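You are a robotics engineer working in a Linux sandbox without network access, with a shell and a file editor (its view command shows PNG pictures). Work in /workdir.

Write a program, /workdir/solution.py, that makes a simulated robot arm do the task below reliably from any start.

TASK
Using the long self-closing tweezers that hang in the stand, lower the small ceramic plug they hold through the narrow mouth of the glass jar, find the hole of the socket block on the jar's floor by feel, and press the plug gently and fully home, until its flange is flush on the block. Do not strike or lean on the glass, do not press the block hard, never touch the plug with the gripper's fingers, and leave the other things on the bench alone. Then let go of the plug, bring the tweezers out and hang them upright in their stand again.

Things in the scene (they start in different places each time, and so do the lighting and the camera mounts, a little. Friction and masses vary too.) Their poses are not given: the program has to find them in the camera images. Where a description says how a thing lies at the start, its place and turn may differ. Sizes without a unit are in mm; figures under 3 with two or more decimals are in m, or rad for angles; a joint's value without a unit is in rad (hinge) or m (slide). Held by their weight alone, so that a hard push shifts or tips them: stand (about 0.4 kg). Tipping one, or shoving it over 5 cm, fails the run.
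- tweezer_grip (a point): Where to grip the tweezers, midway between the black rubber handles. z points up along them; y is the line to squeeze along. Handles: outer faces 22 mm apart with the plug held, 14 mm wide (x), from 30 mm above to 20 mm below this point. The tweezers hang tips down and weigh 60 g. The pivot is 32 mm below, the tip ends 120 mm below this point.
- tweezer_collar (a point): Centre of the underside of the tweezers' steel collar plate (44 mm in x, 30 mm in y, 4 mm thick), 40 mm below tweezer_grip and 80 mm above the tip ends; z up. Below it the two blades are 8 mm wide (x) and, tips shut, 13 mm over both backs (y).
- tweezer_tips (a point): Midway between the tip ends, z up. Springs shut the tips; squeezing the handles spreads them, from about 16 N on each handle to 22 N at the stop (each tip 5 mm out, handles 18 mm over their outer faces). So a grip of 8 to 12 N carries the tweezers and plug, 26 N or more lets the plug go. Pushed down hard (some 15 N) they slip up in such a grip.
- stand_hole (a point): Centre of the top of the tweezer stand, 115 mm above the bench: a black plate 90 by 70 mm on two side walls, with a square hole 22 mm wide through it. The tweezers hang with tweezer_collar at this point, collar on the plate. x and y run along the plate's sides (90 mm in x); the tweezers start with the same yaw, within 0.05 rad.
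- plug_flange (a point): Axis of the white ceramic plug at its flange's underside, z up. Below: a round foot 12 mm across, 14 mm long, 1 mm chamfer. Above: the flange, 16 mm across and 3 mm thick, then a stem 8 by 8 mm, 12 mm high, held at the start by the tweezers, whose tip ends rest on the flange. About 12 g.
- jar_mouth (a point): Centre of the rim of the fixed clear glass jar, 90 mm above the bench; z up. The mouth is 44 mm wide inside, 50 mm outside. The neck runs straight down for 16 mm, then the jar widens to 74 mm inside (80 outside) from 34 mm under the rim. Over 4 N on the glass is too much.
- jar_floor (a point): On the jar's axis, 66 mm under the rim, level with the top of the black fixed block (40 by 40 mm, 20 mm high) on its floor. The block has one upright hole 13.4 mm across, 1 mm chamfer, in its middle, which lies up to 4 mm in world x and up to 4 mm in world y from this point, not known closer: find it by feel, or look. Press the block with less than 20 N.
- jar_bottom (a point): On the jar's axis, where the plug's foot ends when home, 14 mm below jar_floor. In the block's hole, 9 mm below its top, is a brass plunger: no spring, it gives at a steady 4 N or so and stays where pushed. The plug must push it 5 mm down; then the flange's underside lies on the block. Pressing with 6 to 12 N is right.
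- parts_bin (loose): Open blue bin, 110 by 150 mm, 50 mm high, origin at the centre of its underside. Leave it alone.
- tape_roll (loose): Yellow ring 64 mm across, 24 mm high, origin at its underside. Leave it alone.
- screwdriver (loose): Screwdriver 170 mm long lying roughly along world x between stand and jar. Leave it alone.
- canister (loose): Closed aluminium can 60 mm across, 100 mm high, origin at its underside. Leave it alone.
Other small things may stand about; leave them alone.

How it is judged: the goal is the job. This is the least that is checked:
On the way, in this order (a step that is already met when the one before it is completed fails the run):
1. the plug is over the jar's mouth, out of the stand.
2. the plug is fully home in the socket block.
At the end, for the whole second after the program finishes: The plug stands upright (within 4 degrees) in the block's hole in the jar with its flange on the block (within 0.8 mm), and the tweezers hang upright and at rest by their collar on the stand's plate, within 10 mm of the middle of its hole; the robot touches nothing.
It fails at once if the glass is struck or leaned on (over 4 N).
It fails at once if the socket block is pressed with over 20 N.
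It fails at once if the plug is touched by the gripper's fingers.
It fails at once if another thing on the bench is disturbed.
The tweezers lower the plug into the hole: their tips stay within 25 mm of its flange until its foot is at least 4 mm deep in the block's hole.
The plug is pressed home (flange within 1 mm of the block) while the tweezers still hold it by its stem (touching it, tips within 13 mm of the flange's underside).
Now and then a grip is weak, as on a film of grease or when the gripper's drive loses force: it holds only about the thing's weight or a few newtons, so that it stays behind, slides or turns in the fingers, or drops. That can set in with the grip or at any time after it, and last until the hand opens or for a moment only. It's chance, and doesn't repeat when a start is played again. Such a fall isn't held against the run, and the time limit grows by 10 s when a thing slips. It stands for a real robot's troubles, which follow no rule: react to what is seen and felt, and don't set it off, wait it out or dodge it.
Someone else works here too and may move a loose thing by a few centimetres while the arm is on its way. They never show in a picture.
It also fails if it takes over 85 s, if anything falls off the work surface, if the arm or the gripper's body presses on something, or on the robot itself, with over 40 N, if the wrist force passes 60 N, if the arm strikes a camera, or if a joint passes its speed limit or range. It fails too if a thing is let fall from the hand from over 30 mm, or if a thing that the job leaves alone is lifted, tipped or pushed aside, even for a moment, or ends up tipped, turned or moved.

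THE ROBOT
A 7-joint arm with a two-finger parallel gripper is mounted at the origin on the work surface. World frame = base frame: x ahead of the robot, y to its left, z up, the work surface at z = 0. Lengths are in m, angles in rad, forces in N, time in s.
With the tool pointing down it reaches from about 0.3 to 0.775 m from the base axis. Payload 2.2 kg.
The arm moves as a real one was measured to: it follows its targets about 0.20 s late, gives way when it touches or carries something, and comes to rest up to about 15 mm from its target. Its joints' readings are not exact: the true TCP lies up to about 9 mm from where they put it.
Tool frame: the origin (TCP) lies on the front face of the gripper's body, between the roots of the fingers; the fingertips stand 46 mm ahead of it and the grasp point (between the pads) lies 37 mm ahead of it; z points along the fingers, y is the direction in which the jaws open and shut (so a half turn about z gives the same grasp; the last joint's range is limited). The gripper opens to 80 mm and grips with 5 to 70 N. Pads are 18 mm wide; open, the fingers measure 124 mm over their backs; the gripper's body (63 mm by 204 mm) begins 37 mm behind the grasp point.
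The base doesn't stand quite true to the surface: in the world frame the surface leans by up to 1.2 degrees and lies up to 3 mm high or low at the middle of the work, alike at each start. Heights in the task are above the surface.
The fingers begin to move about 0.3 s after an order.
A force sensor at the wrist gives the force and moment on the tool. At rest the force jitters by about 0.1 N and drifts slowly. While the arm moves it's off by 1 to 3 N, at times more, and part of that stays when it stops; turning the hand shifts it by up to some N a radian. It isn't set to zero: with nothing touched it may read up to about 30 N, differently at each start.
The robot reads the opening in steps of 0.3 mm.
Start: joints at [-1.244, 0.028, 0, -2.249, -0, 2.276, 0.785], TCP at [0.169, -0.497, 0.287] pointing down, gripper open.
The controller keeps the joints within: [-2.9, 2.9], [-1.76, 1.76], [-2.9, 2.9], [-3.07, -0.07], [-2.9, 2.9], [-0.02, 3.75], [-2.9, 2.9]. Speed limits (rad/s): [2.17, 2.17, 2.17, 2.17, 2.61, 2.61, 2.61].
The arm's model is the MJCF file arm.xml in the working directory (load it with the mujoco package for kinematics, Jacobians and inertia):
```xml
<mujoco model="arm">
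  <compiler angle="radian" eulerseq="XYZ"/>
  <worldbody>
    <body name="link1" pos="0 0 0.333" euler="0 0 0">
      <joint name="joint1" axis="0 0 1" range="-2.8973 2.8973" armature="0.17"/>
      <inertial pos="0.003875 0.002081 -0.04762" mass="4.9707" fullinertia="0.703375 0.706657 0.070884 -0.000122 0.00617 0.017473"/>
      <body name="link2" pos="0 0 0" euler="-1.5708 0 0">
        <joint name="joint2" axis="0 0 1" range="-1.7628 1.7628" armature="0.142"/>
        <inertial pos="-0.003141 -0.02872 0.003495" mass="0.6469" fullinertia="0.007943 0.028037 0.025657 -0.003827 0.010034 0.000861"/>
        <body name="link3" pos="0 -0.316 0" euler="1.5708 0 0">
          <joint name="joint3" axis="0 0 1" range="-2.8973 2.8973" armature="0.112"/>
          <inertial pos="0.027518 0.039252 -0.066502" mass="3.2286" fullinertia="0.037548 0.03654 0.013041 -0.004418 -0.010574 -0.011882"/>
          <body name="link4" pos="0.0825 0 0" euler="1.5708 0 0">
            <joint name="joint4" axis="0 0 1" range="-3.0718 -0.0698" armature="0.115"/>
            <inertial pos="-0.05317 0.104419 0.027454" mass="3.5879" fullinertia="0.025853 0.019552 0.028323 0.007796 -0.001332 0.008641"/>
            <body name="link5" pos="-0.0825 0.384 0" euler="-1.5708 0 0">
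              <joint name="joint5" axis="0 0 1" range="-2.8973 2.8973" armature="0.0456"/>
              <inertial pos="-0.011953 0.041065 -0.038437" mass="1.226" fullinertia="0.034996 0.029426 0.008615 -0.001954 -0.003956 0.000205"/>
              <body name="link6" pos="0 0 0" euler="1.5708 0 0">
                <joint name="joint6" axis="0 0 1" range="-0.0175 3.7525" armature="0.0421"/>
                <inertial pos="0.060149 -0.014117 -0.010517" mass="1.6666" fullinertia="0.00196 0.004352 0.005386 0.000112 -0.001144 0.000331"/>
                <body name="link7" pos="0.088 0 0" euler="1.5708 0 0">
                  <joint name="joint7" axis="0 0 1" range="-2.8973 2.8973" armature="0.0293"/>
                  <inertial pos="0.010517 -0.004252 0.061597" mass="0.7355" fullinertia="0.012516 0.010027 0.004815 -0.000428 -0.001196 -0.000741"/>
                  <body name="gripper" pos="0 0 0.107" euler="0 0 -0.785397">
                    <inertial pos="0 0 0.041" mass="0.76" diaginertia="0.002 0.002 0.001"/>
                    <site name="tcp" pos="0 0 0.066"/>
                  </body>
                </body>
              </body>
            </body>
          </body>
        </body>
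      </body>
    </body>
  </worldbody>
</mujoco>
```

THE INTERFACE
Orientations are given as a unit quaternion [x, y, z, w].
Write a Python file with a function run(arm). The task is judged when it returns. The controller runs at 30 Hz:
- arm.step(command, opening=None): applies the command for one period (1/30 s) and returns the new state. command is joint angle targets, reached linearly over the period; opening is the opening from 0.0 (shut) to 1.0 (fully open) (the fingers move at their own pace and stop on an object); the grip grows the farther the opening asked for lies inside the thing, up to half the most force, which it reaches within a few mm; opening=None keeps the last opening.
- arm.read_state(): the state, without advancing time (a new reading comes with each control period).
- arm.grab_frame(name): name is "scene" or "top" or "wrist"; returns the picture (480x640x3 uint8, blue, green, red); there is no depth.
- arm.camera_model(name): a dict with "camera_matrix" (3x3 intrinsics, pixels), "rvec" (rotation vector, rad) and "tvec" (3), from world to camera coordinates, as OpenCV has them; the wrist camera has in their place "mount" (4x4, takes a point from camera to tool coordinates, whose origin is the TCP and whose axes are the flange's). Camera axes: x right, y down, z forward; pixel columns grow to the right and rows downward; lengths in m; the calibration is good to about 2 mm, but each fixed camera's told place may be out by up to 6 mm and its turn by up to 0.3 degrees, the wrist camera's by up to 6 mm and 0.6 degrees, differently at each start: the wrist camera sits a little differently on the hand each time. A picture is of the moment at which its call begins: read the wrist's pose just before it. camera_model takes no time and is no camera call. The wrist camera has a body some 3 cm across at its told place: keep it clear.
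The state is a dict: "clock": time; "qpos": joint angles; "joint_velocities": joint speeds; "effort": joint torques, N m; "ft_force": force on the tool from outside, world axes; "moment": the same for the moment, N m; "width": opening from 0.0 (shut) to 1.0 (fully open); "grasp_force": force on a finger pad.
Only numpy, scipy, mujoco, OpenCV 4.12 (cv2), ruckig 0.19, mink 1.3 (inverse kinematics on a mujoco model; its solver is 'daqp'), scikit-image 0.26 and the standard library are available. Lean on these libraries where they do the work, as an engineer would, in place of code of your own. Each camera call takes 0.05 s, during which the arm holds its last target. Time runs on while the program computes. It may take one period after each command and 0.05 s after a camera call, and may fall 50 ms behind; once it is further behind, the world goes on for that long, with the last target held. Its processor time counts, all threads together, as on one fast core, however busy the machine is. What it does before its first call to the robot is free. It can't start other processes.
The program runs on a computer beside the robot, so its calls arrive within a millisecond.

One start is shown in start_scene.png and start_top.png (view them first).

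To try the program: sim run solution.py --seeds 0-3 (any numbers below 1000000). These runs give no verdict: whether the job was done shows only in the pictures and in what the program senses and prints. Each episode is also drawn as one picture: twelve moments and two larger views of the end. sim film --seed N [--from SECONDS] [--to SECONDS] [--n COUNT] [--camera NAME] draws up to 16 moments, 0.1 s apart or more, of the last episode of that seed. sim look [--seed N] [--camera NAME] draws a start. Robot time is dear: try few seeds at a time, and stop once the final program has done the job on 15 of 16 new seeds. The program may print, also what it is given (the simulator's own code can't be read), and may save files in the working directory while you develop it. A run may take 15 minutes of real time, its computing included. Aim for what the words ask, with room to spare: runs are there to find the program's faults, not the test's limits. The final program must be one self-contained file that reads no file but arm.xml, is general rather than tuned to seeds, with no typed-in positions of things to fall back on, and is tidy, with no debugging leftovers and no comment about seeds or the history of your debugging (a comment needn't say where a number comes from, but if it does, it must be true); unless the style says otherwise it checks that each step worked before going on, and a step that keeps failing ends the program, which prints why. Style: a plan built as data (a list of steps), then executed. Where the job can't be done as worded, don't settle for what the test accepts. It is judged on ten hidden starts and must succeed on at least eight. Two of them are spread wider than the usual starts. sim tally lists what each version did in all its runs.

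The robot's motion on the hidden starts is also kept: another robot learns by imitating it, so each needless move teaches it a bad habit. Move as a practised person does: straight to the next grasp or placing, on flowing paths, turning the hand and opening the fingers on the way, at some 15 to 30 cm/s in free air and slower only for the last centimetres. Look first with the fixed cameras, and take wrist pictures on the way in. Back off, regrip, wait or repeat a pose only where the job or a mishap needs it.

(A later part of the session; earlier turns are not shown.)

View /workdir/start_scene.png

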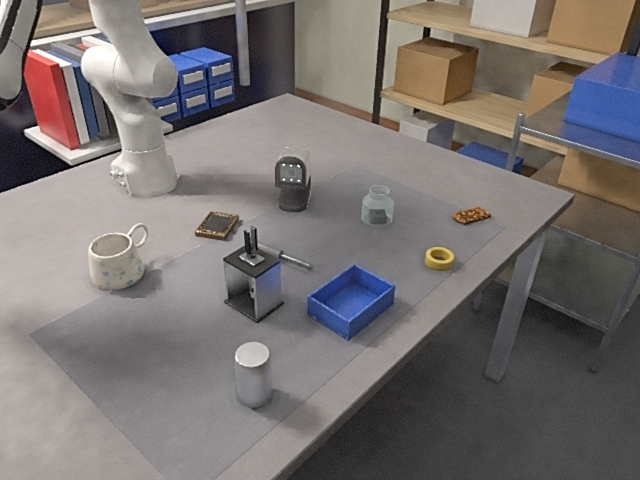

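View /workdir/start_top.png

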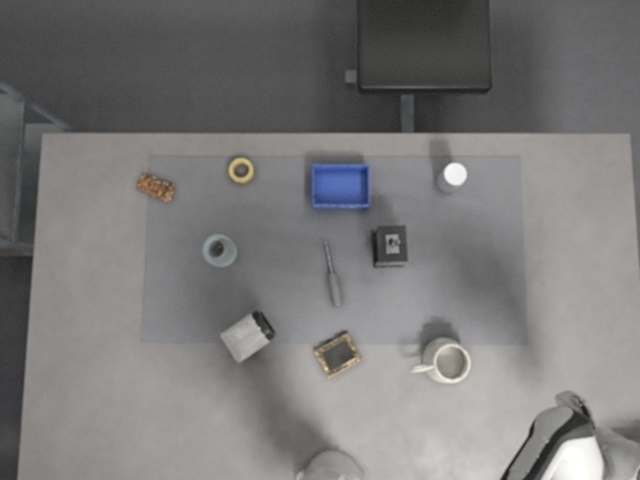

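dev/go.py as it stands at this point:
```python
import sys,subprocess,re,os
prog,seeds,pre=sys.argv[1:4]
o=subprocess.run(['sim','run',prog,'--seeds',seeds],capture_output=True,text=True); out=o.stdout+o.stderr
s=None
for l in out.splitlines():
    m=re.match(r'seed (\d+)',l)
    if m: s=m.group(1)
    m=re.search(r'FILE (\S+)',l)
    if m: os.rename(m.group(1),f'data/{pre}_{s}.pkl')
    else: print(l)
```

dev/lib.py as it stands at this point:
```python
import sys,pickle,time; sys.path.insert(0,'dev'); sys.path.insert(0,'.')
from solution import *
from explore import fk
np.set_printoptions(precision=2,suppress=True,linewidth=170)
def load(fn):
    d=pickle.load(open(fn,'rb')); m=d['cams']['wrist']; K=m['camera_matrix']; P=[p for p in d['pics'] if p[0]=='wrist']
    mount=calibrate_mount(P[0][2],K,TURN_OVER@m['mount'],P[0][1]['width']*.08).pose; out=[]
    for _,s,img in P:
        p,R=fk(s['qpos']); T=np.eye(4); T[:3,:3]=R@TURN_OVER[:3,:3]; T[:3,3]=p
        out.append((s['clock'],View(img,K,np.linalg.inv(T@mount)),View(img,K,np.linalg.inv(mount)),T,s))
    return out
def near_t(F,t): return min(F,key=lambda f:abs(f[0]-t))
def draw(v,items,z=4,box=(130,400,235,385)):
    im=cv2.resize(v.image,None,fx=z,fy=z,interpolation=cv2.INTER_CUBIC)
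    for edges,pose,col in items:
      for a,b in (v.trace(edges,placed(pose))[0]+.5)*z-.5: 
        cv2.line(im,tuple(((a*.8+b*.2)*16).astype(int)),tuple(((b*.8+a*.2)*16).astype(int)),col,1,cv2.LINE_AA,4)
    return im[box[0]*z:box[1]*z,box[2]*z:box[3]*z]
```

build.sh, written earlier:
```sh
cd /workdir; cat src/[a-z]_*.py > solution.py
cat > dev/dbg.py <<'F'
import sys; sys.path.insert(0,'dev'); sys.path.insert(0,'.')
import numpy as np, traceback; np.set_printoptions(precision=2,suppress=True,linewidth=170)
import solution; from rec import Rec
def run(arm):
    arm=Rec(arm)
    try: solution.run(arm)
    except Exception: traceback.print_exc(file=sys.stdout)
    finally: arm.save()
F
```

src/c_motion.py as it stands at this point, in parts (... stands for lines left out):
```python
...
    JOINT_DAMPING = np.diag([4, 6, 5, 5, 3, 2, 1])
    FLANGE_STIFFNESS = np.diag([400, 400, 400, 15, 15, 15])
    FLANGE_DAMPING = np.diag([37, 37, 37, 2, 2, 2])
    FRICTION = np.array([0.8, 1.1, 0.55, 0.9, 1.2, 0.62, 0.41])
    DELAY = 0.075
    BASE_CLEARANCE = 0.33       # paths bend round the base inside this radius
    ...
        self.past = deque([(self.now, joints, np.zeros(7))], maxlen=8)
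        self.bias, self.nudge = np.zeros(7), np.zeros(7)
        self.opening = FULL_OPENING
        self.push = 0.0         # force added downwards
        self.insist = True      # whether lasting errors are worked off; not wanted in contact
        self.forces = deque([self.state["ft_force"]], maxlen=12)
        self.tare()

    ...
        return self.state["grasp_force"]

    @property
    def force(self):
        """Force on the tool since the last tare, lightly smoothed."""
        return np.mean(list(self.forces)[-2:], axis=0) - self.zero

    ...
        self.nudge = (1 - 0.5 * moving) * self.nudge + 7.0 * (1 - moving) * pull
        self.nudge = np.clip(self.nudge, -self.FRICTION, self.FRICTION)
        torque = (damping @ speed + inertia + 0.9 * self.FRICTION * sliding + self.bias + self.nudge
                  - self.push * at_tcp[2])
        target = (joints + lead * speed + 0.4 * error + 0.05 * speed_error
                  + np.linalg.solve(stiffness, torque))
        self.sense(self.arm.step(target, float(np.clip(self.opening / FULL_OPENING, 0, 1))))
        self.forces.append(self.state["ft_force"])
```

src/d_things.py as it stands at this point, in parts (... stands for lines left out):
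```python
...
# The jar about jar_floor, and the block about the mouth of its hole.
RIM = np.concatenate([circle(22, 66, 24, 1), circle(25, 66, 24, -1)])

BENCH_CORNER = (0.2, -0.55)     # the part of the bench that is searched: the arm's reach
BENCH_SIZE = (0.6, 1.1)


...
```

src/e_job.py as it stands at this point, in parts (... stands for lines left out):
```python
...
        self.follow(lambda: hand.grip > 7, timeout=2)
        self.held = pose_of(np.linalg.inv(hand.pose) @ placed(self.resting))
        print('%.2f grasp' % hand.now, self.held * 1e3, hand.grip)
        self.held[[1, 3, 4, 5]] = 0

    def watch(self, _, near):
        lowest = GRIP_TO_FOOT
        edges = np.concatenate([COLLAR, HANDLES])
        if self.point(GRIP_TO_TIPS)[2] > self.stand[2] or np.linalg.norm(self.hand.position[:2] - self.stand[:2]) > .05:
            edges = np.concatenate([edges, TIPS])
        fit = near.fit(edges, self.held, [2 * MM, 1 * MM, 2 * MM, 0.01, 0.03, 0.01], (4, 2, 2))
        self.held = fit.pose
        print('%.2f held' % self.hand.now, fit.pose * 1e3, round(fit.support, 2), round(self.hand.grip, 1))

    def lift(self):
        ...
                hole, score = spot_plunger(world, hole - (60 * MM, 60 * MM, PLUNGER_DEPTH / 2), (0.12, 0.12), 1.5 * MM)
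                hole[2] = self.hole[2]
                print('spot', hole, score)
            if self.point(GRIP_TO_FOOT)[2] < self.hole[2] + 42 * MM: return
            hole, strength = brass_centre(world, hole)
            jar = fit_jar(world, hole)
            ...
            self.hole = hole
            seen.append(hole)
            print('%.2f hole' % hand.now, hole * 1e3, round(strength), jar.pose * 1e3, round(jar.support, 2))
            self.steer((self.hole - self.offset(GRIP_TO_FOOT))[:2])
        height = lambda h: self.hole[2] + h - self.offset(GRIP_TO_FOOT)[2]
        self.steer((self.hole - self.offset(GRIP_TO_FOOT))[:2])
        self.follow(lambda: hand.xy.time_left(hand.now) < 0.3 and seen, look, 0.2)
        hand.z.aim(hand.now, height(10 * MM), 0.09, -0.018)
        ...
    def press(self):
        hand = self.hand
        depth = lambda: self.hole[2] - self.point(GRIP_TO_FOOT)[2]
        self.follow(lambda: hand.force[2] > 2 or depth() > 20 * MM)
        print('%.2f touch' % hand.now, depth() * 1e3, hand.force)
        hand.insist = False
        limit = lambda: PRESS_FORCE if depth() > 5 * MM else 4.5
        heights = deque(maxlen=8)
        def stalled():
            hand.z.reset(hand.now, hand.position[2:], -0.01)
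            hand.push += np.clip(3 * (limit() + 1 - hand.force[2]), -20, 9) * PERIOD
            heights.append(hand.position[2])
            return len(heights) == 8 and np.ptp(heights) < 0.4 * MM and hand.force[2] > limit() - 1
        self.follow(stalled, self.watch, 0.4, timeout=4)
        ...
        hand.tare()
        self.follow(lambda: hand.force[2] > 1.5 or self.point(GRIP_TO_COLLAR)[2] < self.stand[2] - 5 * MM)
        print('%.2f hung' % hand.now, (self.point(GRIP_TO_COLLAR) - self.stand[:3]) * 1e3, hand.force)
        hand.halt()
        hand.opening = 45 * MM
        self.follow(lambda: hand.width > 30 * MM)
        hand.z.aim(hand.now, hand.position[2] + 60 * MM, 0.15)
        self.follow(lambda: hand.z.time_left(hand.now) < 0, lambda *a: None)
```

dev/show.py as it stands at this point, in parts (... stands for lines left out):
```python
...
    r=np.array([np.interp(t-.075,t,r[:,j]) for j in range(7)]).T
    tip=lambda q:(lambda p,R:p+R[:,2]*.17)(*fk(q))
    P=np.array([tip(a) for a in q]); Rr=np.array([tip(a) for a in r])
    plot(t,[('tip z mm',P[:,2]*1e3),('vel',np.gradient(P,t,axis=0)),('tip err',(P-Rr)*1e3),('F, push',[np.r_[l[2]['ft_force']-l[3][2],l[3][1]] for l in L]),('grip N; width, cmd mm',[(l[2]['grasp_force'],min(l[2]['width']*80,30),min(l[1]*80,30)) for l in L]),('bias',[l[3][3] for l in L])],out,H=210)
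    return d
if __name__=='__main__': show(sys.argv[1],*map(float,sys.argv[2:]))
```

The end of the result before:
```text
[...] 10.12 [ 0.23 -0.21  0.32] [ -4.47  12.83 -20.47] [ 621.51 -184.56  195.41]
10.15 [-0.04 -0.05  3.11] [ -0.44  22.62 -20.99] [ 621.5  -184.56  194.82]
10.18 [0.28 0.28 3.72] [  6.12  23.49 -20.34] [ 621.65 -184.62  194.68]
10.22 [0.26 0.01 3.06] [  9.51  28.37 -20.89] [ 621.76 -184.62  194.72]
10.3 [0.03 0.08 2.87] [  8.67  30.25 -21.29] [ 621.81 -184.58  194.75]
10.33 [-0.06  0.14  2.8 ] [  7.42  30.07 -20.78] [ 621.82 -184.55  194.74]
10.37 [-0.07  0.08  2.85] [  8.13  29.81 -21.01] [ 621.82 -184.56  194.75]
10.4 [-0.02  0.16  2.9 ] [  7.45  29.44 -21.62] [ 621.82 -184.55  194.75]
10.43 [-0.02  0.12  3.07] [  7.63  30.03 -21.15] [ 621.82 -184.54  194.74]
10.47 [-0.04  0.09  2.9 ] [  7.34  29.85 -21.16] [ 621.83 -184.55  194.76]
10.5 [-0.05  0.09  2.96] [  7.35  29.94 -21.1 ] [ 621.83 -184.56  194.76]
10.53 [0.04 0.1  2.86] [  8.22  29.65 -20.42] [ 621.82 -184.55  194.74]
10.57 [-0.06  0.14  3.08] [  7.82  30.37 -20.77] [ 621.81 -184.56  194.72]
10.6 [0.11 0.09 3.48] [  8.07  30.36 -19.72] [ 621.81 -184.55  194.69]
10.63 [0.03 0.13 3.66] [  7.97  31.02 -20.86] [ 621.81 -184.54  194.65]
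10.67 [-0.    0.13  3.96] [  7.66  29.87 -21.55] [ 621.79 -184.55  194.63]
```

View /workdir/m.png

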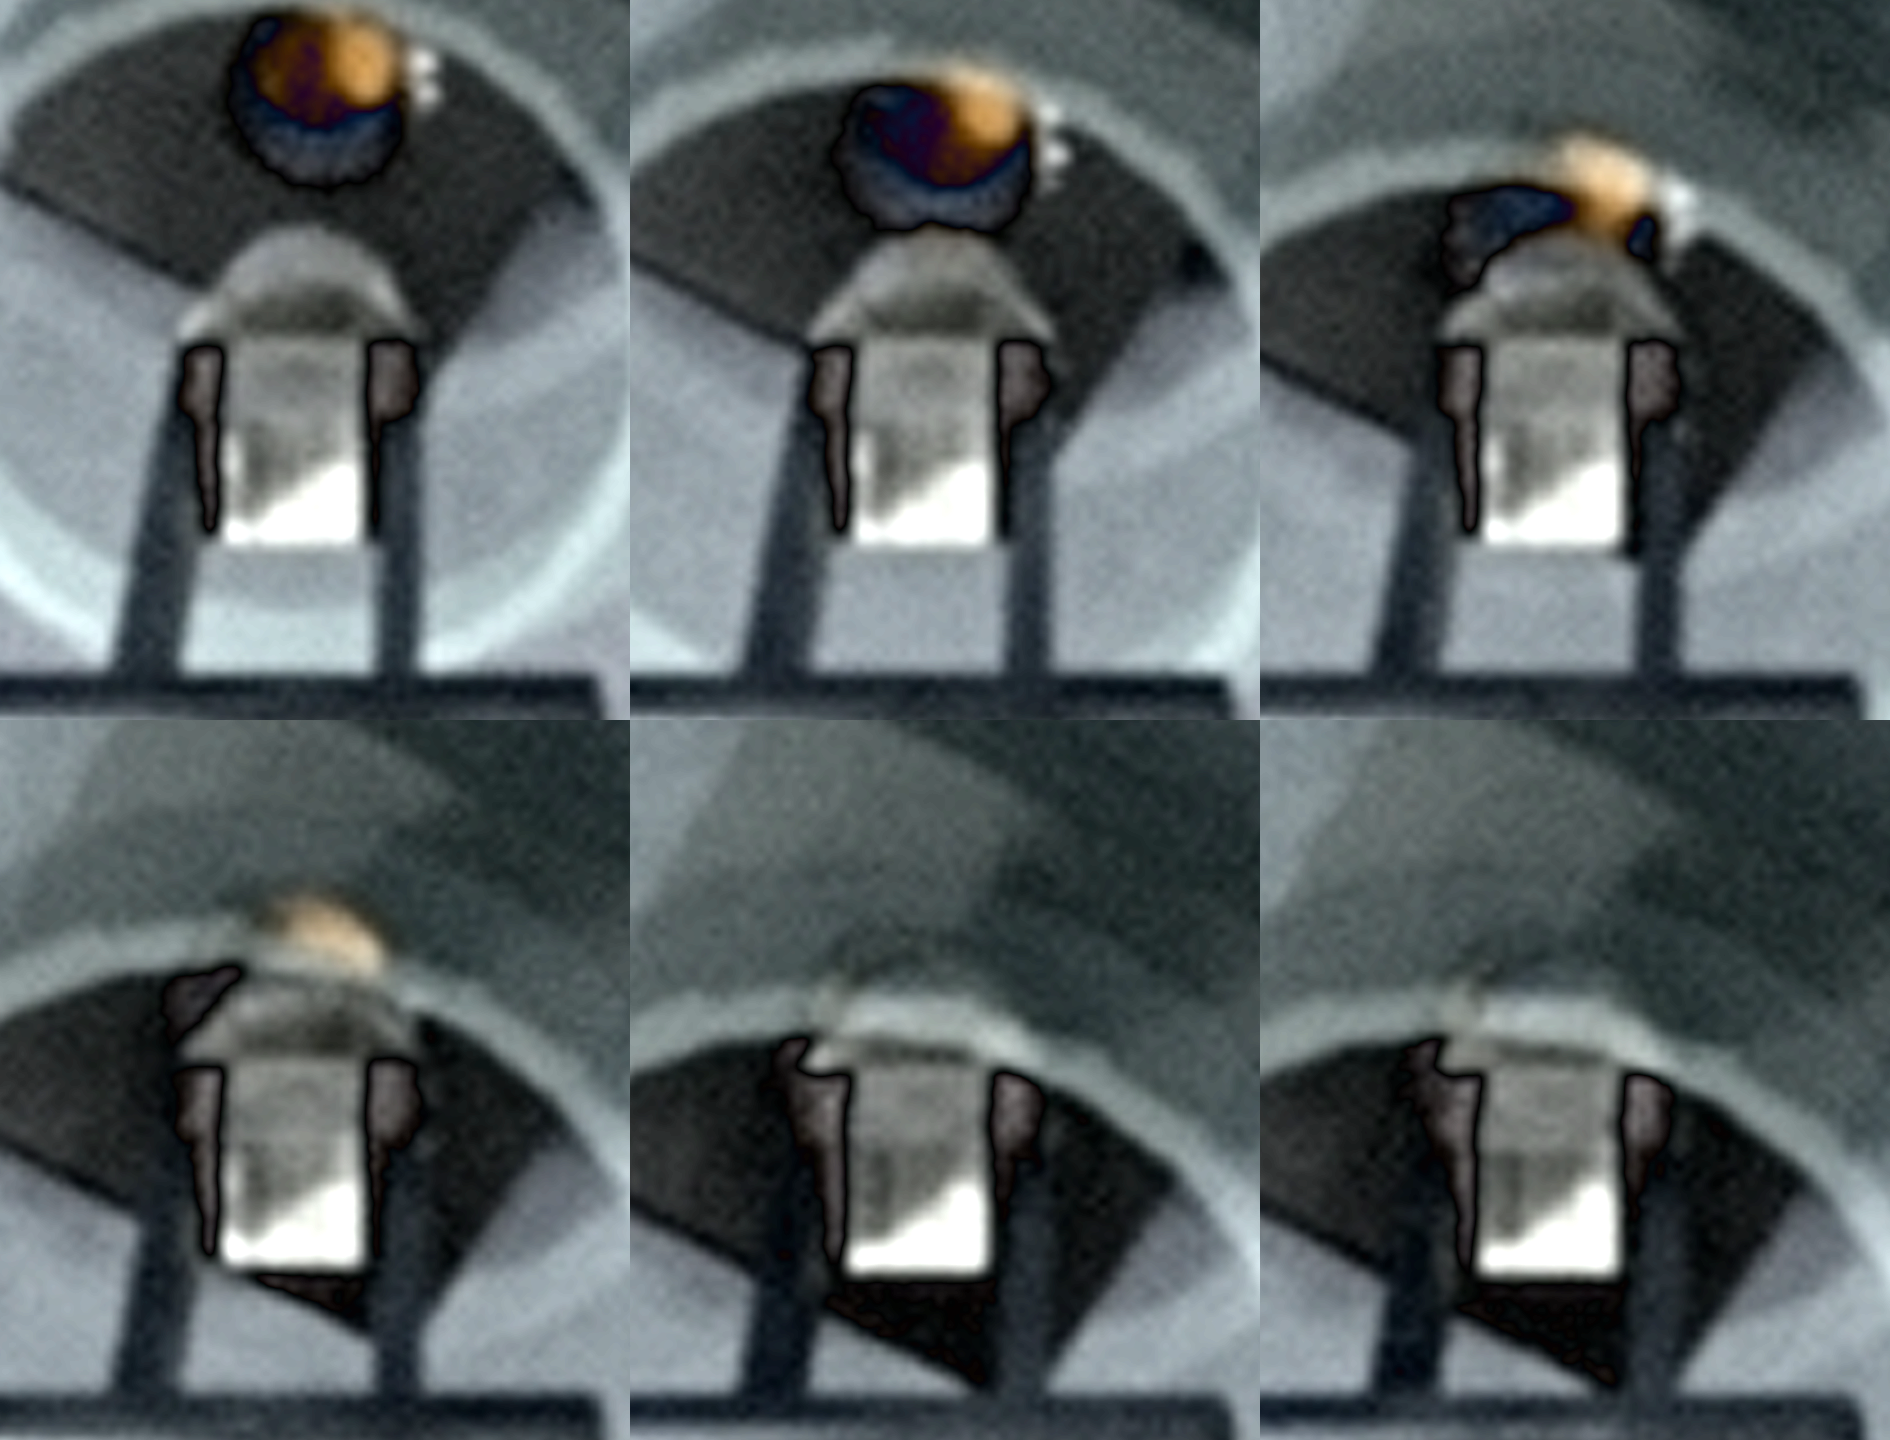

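```bash
cd /workdir; python - <<'E'
s=open('src/c_motion.py').read()
s=s.replace('''deque([self.state["ft_force"]], maxlen=12)''','''deque([np.r_[self.state["ft_force"], self.state["moment"]]], maxlen=12)''')
s=s.replace('''self.forces.append(self.state["ft_force"])''','''self.forces.append(np.r_[self.state["ft_force"], self.state["moment"]])''')
s=s.replace('''    def force(self):
        """Force on the tool since''','''    def wrench(self):
        """Force and moment on the tool since''').replace('self.forces','self.wrenches')
s=s.replace("- self.push * at_tcp[2])","+ (self.load - self.push) * at_tcp[2])").replace("        self.push = 0.0  ","        self.load = 0.0         # weight carried\n        self.push = 0.0  ")
s=s.replace("[0.8, 1.1, 0.55,","[0.8, 1.2, 0.55,")
open('src/c_motion.py','w').write(s)
s=open('src/d_things.py').read()
s=s.replace('''
BENCH_CORNER = ''','''BLOCK = np.concatenate([mirrored(line((-19, 20, 0), (19, 20, 0), 8), line((20, 0, 0), (20, 19, 0), 4),
                                 line((-20, 0, 0), (-20, 19, 0), 4)), circle(7.2, 0, 10)])

BENCH_CORNER = ''')
s+='''def fit_block(view, hole):
    """The block's top face and its hole, near the given point."""
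    poses = [np.r_[hole, yaw] for yaw in np.radians(np.arange(0, 90, 4))]
    guess = view.search(BLOCK, poses, grid((2, 1), (2, 1), (0, 1)), 1.0, 0.08)
    return view.fit(BLOCK, guess, [2 * MM, 2 * MM, 0.3 * MM, 0.05], (2, 2), 0.05)


'''
open('src/d_things.py','w').write(s)
s=open('src/e_job.py').read()
s=s.replace('hand.force','hand.wrench')
a=s.index("            if self.point(GRIP_TO_FOOT)[2] < self.hole[2] + 42"); b=s.index("            self.steer((self.hole - self.offset(GRIP_TO_FOOT))[:2])\n        height")
s=s[:a]+'''            clear = self.point(GRIP_TO_FOOT)[2] > self.hole[2] + 42 * MM
            if clear:
                hole, strength = brass_centre(world, hole)
            jar = fit_jar(world, hole)
            if jar.support < 0.4: return
            if clear:
                hole, strength = brass_centre(world, world.on_level(world.project(hole), jar.pose[2]))
                block = fit_block(world, hole)
                seen.append((block.pose[:3] if block.support > 0.45 else hole) - jar.pose)
                print('     brass', (hole - jar.pose) * 1e3, round(strength), 'block', (block.pose - [*jar.pose, 0]) * 1e3, round(block.support, 2))
            self.hole = jar.pose + np.median(seen[-5:], axis=0)
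            print('%.2f hole' % hand.now, self.hole * 1e3, round(jar.support, 2))
'''+s[b:]
s=s.replace("        hand.insist = False\n","        hand.insist, hand.push = False, 2.0\n").replace("else 4.5","else 5")
s=s.replace('''            heights.append(''','''            side = np.array([-hand.wrench[4], hand.wrench[3]]) / 0.2
            size = np.linalg.norm(side)
            if size > 0.2:
                hand.xy.aim(hand.now, hand.xy.goal + side / size * min(size - 0.2, 1) * 8 * MM * PERIOD, 0.02)
            heights.append(''').replace("and hand.wrench[2] > limit() - 1","and hand.wrench[2] > limit() - 0.5 and (size < 0.35 or depth() > 9 * MM)")
s=s.replace("        self.held[[1, 3, 4, 5]] = 0\n","        self.held[[1, 3, 4, 5]] = 0\n        hand.load = 0.7\n").replace("        hand.halt()\n","        hand.halt()\n        hand.load = 0\n")
s=s.replace("        print('%.2f held' % self","        if self.hand.push or abs(fit.pose[2] + .037) > .004 or fit.support < .6: print('%.2f held' % self")
s=s.replace("[2 * MM, 1 * MM, 2 * MM, 0.01, 0.03, 0.01]","[0.02 * MM, 1 * MM, 2 * MM, 0.01, 0.03, 0.01]")
open('src/e_job.py','w').write(s)
E
sed -i "s/l\[2\]\['ft_force'\]-l\[3\]\[2\],l\[3\]\[1\]\] for l in L\])/l[2]['ft_force']-l[3][2][:3],l[3][1]] for l in L]),('side',[(l[2]['moment']-l[3][2][3:])[[1,0]]*[-5,5] for l in L])/" dev/show.py
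sh dev/build.sh; python dev/go.py dev/dbg.py 1-2 r; python dev/show.py data/r_1.pkl 8.5
```

View /workdir/m.png

```text
seed 1: ran (18.55 s, 0.17 s of it while the program computed)
  peaks (forces smoothed over 0.04 s; joint_speed as a share of its limit): {'wrist_N': 9.24, 'joint_speed': 0.35}
  printed:
    survey 0.956249389411918 0.2583295944937004 0.12291958928108215 [0.59 0.25 0.12 0.26] [ 0.61 -0.17  0.02]
    3.55 stand [602.2  232.67 121.33 235.81] 0.61 [602.29 232.05 161.39 231.58] 0.6
    3.77 stand [602.13 233.57 119.13 236.32] 0.74 [601.89 233.05 159.14 247.78] 0.78
    3.98 stand [601.8  233.79 119.04 236.66] 0.67 [601.67 233.49 159.15 241.15] 0.78
    4.17 stand [601.65 233.71 118.88 237.18] 0.72 [601.52 233.28 158.86 246.28] 0.83
    4.35 stand [601.54 233.63 118.85 237.35] 0.75 [601.34 233.12 158.74 250.54] 0.71
    5.25 grasp [ -1.15   0.11 -36.98   1.32  -0.08   0.93] 9.061614274978638
    5.65 held [ -1.15  -0.02 -35.6    0.14 -27.78   1.48] 0.58 10.2
    5.97 held [ -1.15  -0.23 -35.68   2.3  -26.99  -3.08] 0.57 10.2
    6.22 held [ -1.16  -0.21 -35.84   3.47 -15.36  -4.81] 0.6 10.2
    6.97 held [ -1.16  -0.05 -36.    10.27 -14.79   1.09] 0.54 10.2
    spot [ 0.62 -0.18  0.02] 0.05476061999797821
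         brass [-0.81 -0.33 -0.  ] 17 block [  -2.58   -0.04   -0.02 1284.55] 0.82
    7.47 hole [ 622.62 -182.52   20.65] 0.94
         brass [-1.37 -1.19  0.  ] 35 block [  -2.42   -0.27   -0.01 1312.45] 0.9
    7.72 hole [ 621.77 -183.33   19.64] 0.86
         brass [-1.22 -0.7  -0.  ] 41 block [  -2.79   -0.56   -0.02 1283.84] 0.88
    7.97 hole [ 620.98 -183.67   18.7 ] 0.89
    8.15 held [ -1.16  -0.11 -36.33  15.57 -12.91   2.14] 0.58 10.2
         brass [-1.41 -1.12 -0.  ] 39 block [  -2.67   -0.44    0.   1295.81] 0.81
    8.15 hole [ 620.32 -183.88   17.61] 0.82
         brass [-1.38 -1.13 -0.  ] 40 block [  -2.7    -0.4    -0.01 1285.73] 0.87
    8.33 hole [ 620.18 -183.79   17.89] 0.77
         brass [-1.23 -0.87 -0.  ] 40 block [  -2.46   -0.52   -0.02 1299.62] 0.81
    8.55 hole [ 620.23 -183.34   19.3 ] 0.74
         brass [-1.19 -1.27  0.  ] 43 block [  -2.37   -0.53   -0.02 1307.26] 0.74
    8.73 hole [ 620.16 -183.04   19.57] 0.8
         brass [-0.8  -1.61 -0.  ] 48 block [  -2.62   -0.36   -0.01 1297.  ] 0.83
    8.92 hole [ 619.95 -182.71   18.86] 0.9
         brass [-1.01 -1.18 -0.  ] 43 block [  -2.63   -0.37   -0.01 1283.87] 0.81
    9.10 hole [ 619.72 -182.41   19.06] 0.7
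    9.32 held [ -1.16  -0.15 -36.29  18.73 -13.75   3.2 ] 0.6 10.2
    9.32 hole [ 619.96 -181.96   20.56] 0.59
    9.50 held [ -1.16  -0.16 -36.34  20.48 -13.37   5.58] 0.52 10.2
    9.50 hole [ 620.17 -181.57   21.66] 0.47
    9.68 held [ -1.16  -0.3  -36.38  22.5  -13.84   7.96] 0.58 10.2
    9.68 hole [ 619.12 -181.94   17.14] 0.57
    10.45 touch 4.864934689816716 [ 0.28  0.09  3.05  0.1   0.02 -0.  ]
    10.53 held [ -1.16  -0.17 -36.16  24.36 -15.2    6.56] 0.52 10.3
    10.98 held [ -1.16  -0.17 -36.37  24.33 -15.78   5.06] 0.53 10.2
    11.43 held [ -1.16  -0.21 -36.32  26.26 -14.43   8.28] 0.48 10.4
    11.47 stalled 10.159547326809317 [ 0.26 -0.31  9.59  0.1   0.06 -0.  ]
    11.55 held [ -1.16  -0.38 -36.24  28.76 -14.29   7.93] 0.61 10.4
    12.68 held [ -1.17  -0.32 -36.44  23.75  -9.68   3.  ] 0.38 19.0
    14.27 held [ -1.17  -0.27 -36.34  27.52 -12.2    6.97] 0.6 17.0
    14.27 stand [605.88 231.9  121.35 242.48] 0.76
    14.58 stand [603.63 233.19 119.07 238.43] 0.61
    14.90 held [ -1.17  -0.32 -36.48  29.28  -3.56   9.59] 0.57 17.0
    14.90 stand [603.8  233.59 118.95 236.12] 0.67
    15.22 held [ -1.17  -0.37 -36.52  30.42  -3.51   6.43] 0.59 17.0
    15.22 stand [603.08 233.79 118.99 238.83] 0.75
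    15.53 stand [602.53 234.2  119.26 237.86] 0.77
    15.97 hung [-0.08 -0.79  0.49] [-0.48  0.27  2.73  0.01  0.07 -0.  ]
seed 2: ran (18.64 s, 0.07 s of it while the program computed)
  peaks (forces smoothed over 0.04 s; joint_speed as a share of its limit): {'wrist_N': 9.45, 'joint_speed': 0.32}
  printed:
    survey 0.958292777420509 0.305475916672179 0.16244380176067352 [ 0.6  -0.27  0.12  0.  ] [0.59 0.34 0.02]
    2.09 stand [ 596.06 -279.28  110.63  -47.03] 0.92 [ 594.62 -279.    150.67  -51.02] 0.47
    2.31 stand [ 596.31 -279.24  110.02  -49.25] 0.97 [ 595.34 -279.27  149.98  -35.64] 0.57
    2.52 stand [ 595.75 -279.13  110.21  -49.69] 0.98 [ 595.53 -278.67  150.11  -64.15] 0.99
    2.74 stand [ 595.37 -278.85  110.37  -48.52] 0.98 [ 595.16 -278.45  150.35  -58.48] 0.91
    2.96 stand [ 595.3  -278.53  109.92  -49.54] 0.98 [ 595.09 -278.1   149.88  -63.06] 0.92
    3.86 grasp [ -0.56   0.27 -37.16   1.4    0.2    0.28] 9.024036973714828
    spot [0.59 0.33 0.02] 0.10867349803447723
         brass [ 5.54 -1.39 -0.  ] 41 block [  5.23   0.46  -0.01 912.62] 0.87
    7.08 hole [589.54 331.95  25.96] 0.86
         brass [ 3.99 -0.16  0.  ] 44 block [  4.98   0.39  -0.02 904.3 ] 0.95
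    7.33 hole [590.11 331.5   27.62] 0.72
         brass [ 3.82 -0.24  0.  ] 44 block [  5.13   0.63  -0.02 899.78] 0.92
    7.58 hole [590.04 330.99  27.14] 0.82
         brass [ 3.83 -0.29 -0.  ] 42 block [  5.14   0.73  -0.01 908.95] 0.9
    7.79 hole [589.45 331.04  25.38] 0.8
         brass [ 3.89 -0.46  0.  ] 39 block [  5.28   0.67  -0.03 905.09] 0.92
    7.97 hole [589.33 331.49  26.73] 0.77
         brass [ 4.09 -0.46  0.  ] 32 block [  5.15   0.79  -0.03 905.34] 0.94
    8.19 hole [588.82 331.8   26.02] 0.9
         brass [ 4.45 -0.71 -0.  ] 31 block [  5.05   0.75  -0.01 900.14] 0.88
    8.38 hole [588.48 332.1   26.09] 0.78
         brass [ 5.6  -0.82 -0.  ] 34 block [  5.05   1.12  -0.03 905.87] 0.88
    8.56 hole [588.32 332.1   27.16] 0.67
    8.74 hole [588.52 332.34  28.87] 0.57
    9.82 touch 7.697642176565763 [-0.33 -0.16  3.03 -0.11  0.08  0.  ]
    9.91 held [ -0.59   0.06 -35.89  17.63  -1.32 -13.09] 0.68 10.1
    10.36 held [ -0.59   0.11 -35.72  16.34  -6.52 -10.93] 0.67 10.1
    10.72 stalled 13.01734515931582 [-0.13 -0.04  9.34 -0.05  0.1   0.  ]
    10.81 held [ -0.59  -0.06 -35.77  17.61  -2.42 -10.11] 0.72 10.2
    11.94 held [ -0.59  -0.12 -36.1   16.88   7.24  -7.26] 0.42 19.2
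    14.16 stand [ 600.75 -277.13  118.88  -53.34] 0.69
    14.47 stand [ 595.57 -280.78  110.52  -46.87] 0.91
    14.79 stand [ 597.01 -280.53  109.82  -49.28] 0.86
    15.11 stand [ 595.22 -279.82  109.89  -49.34] 0.82
    15.43 stand [ 595.05 -278.81  109.89  -47.73] 0.89
    15.74 stand [ 595.22 -277.84  110.09  -48.13] 0.79
    16.06 stand [ 595.48 -277.3   110.64  -47.11] 0.65
    16.16 hung [1.71 0.22 1.22] [-1.22  0.11  4.04  0.09  0.23  0.01]
seed 1 drawn, picture: /workdir/pics/film_23_1.png
seed 2 drawn, picture: /workdir/pics/film_23_2.png
2 run
```

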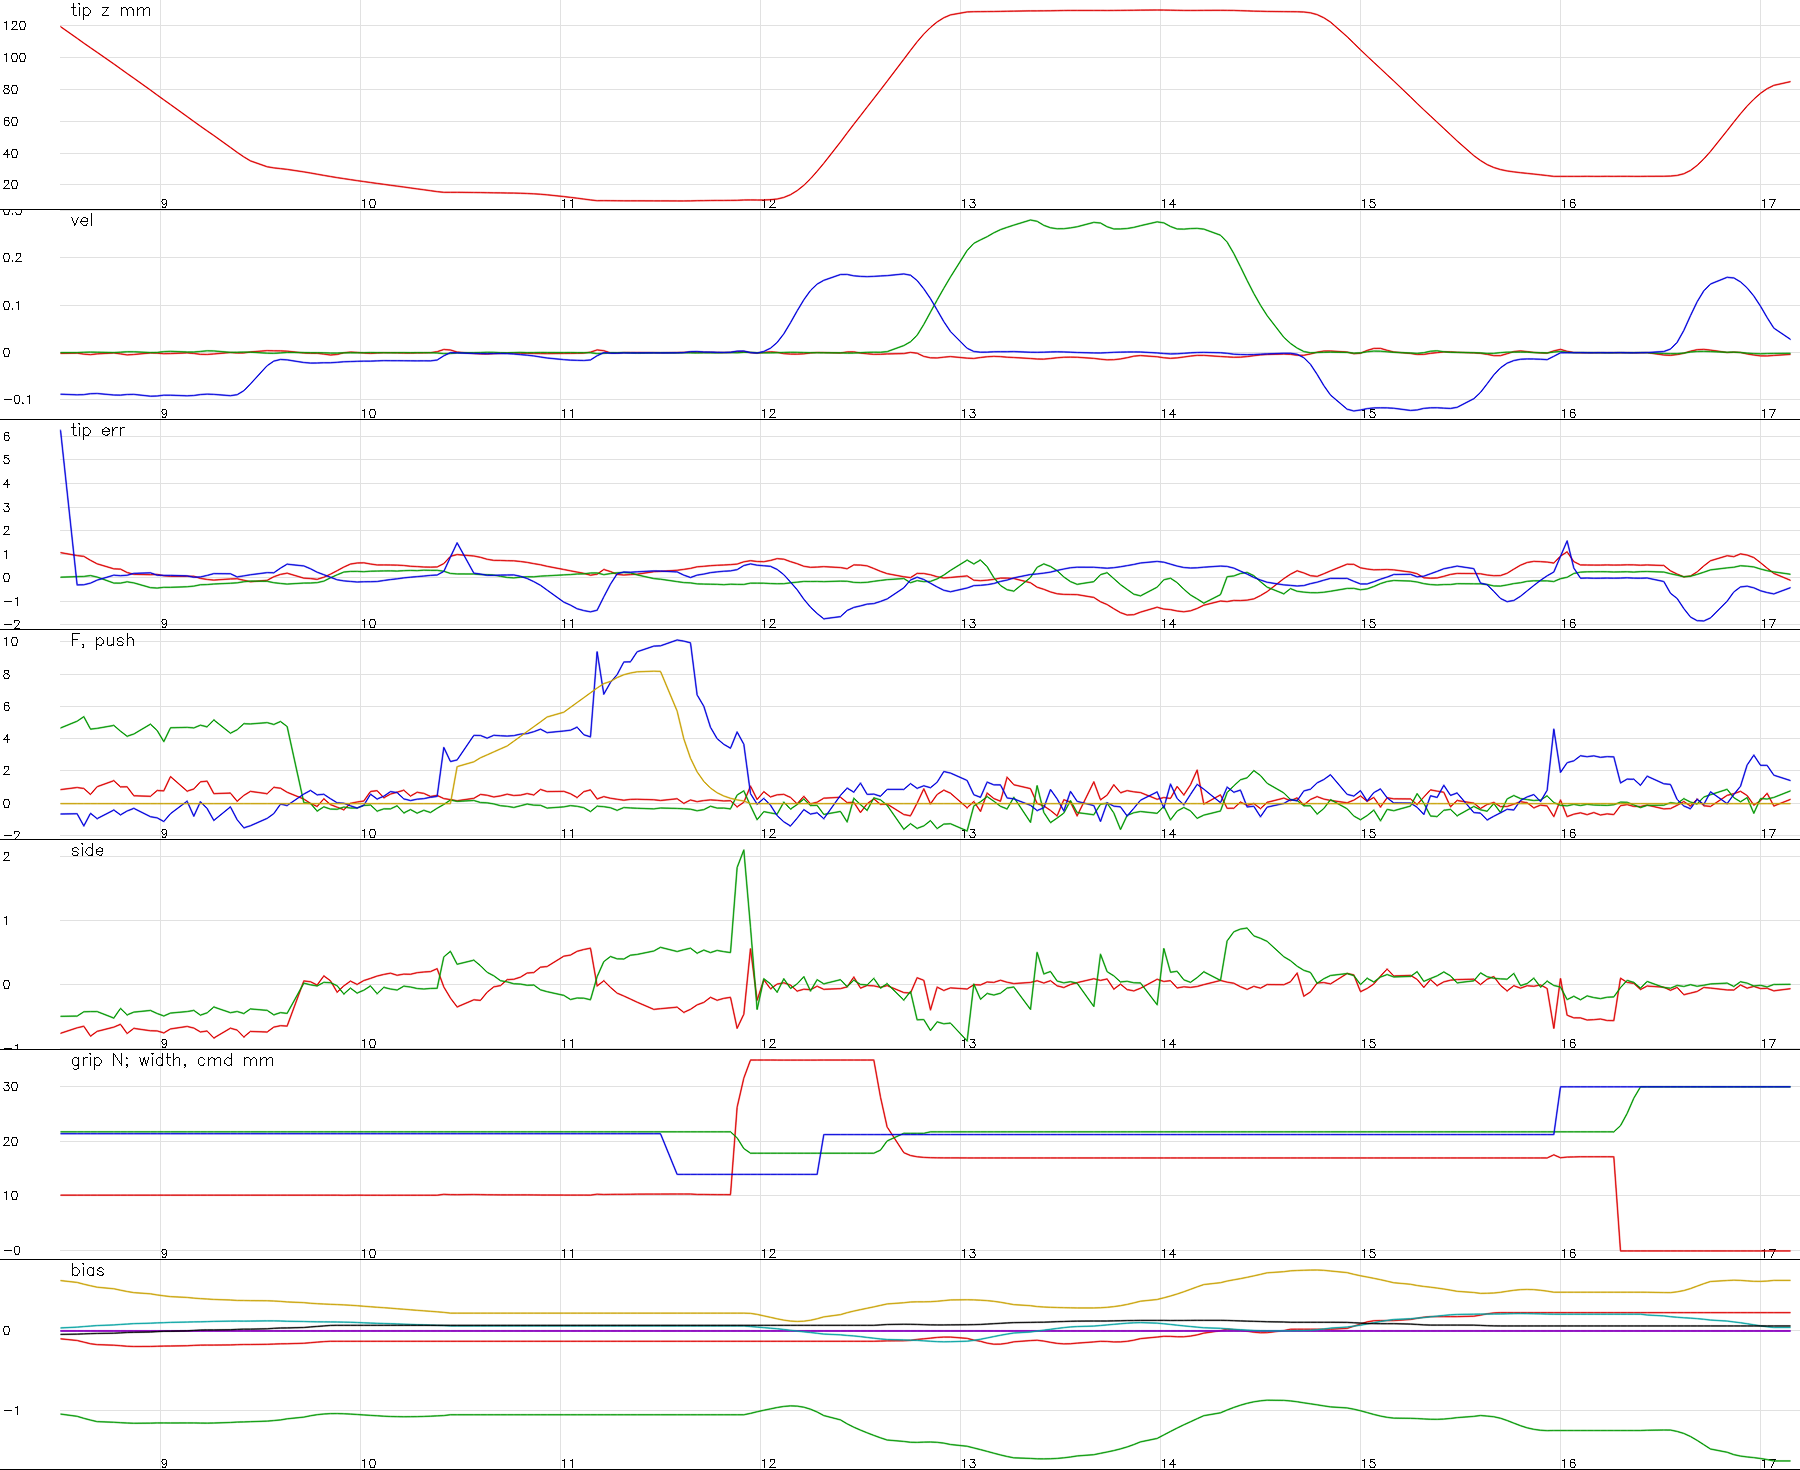

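View /workdir/pics/film_23_2.png

```bash
cd /workdir; python - <<'E'
import sys; sys.path.insert(0,'dev')
from lib import *
ims=[]
for s,ts,held in ((1,(9.6,12.7),[-1.15,0,-37,0,0,0]),(2,(9.0,11.9),[-.56,0,-37.1,0,0,0])):
  F=load(f'data/r_{s}.pkl')
  for t in ts:
    f=near_t(F,t); ims.append(draw(f[2],[(np.concatenate([COLLAR,HANDLES,TIPS,PLUG]),np.array(held)/1e3,(0,0,255))],3,(150,480,220,380)))
cv2.imwrite('m.png',np.hstack(ims))
E
```

View /workdir/m.png

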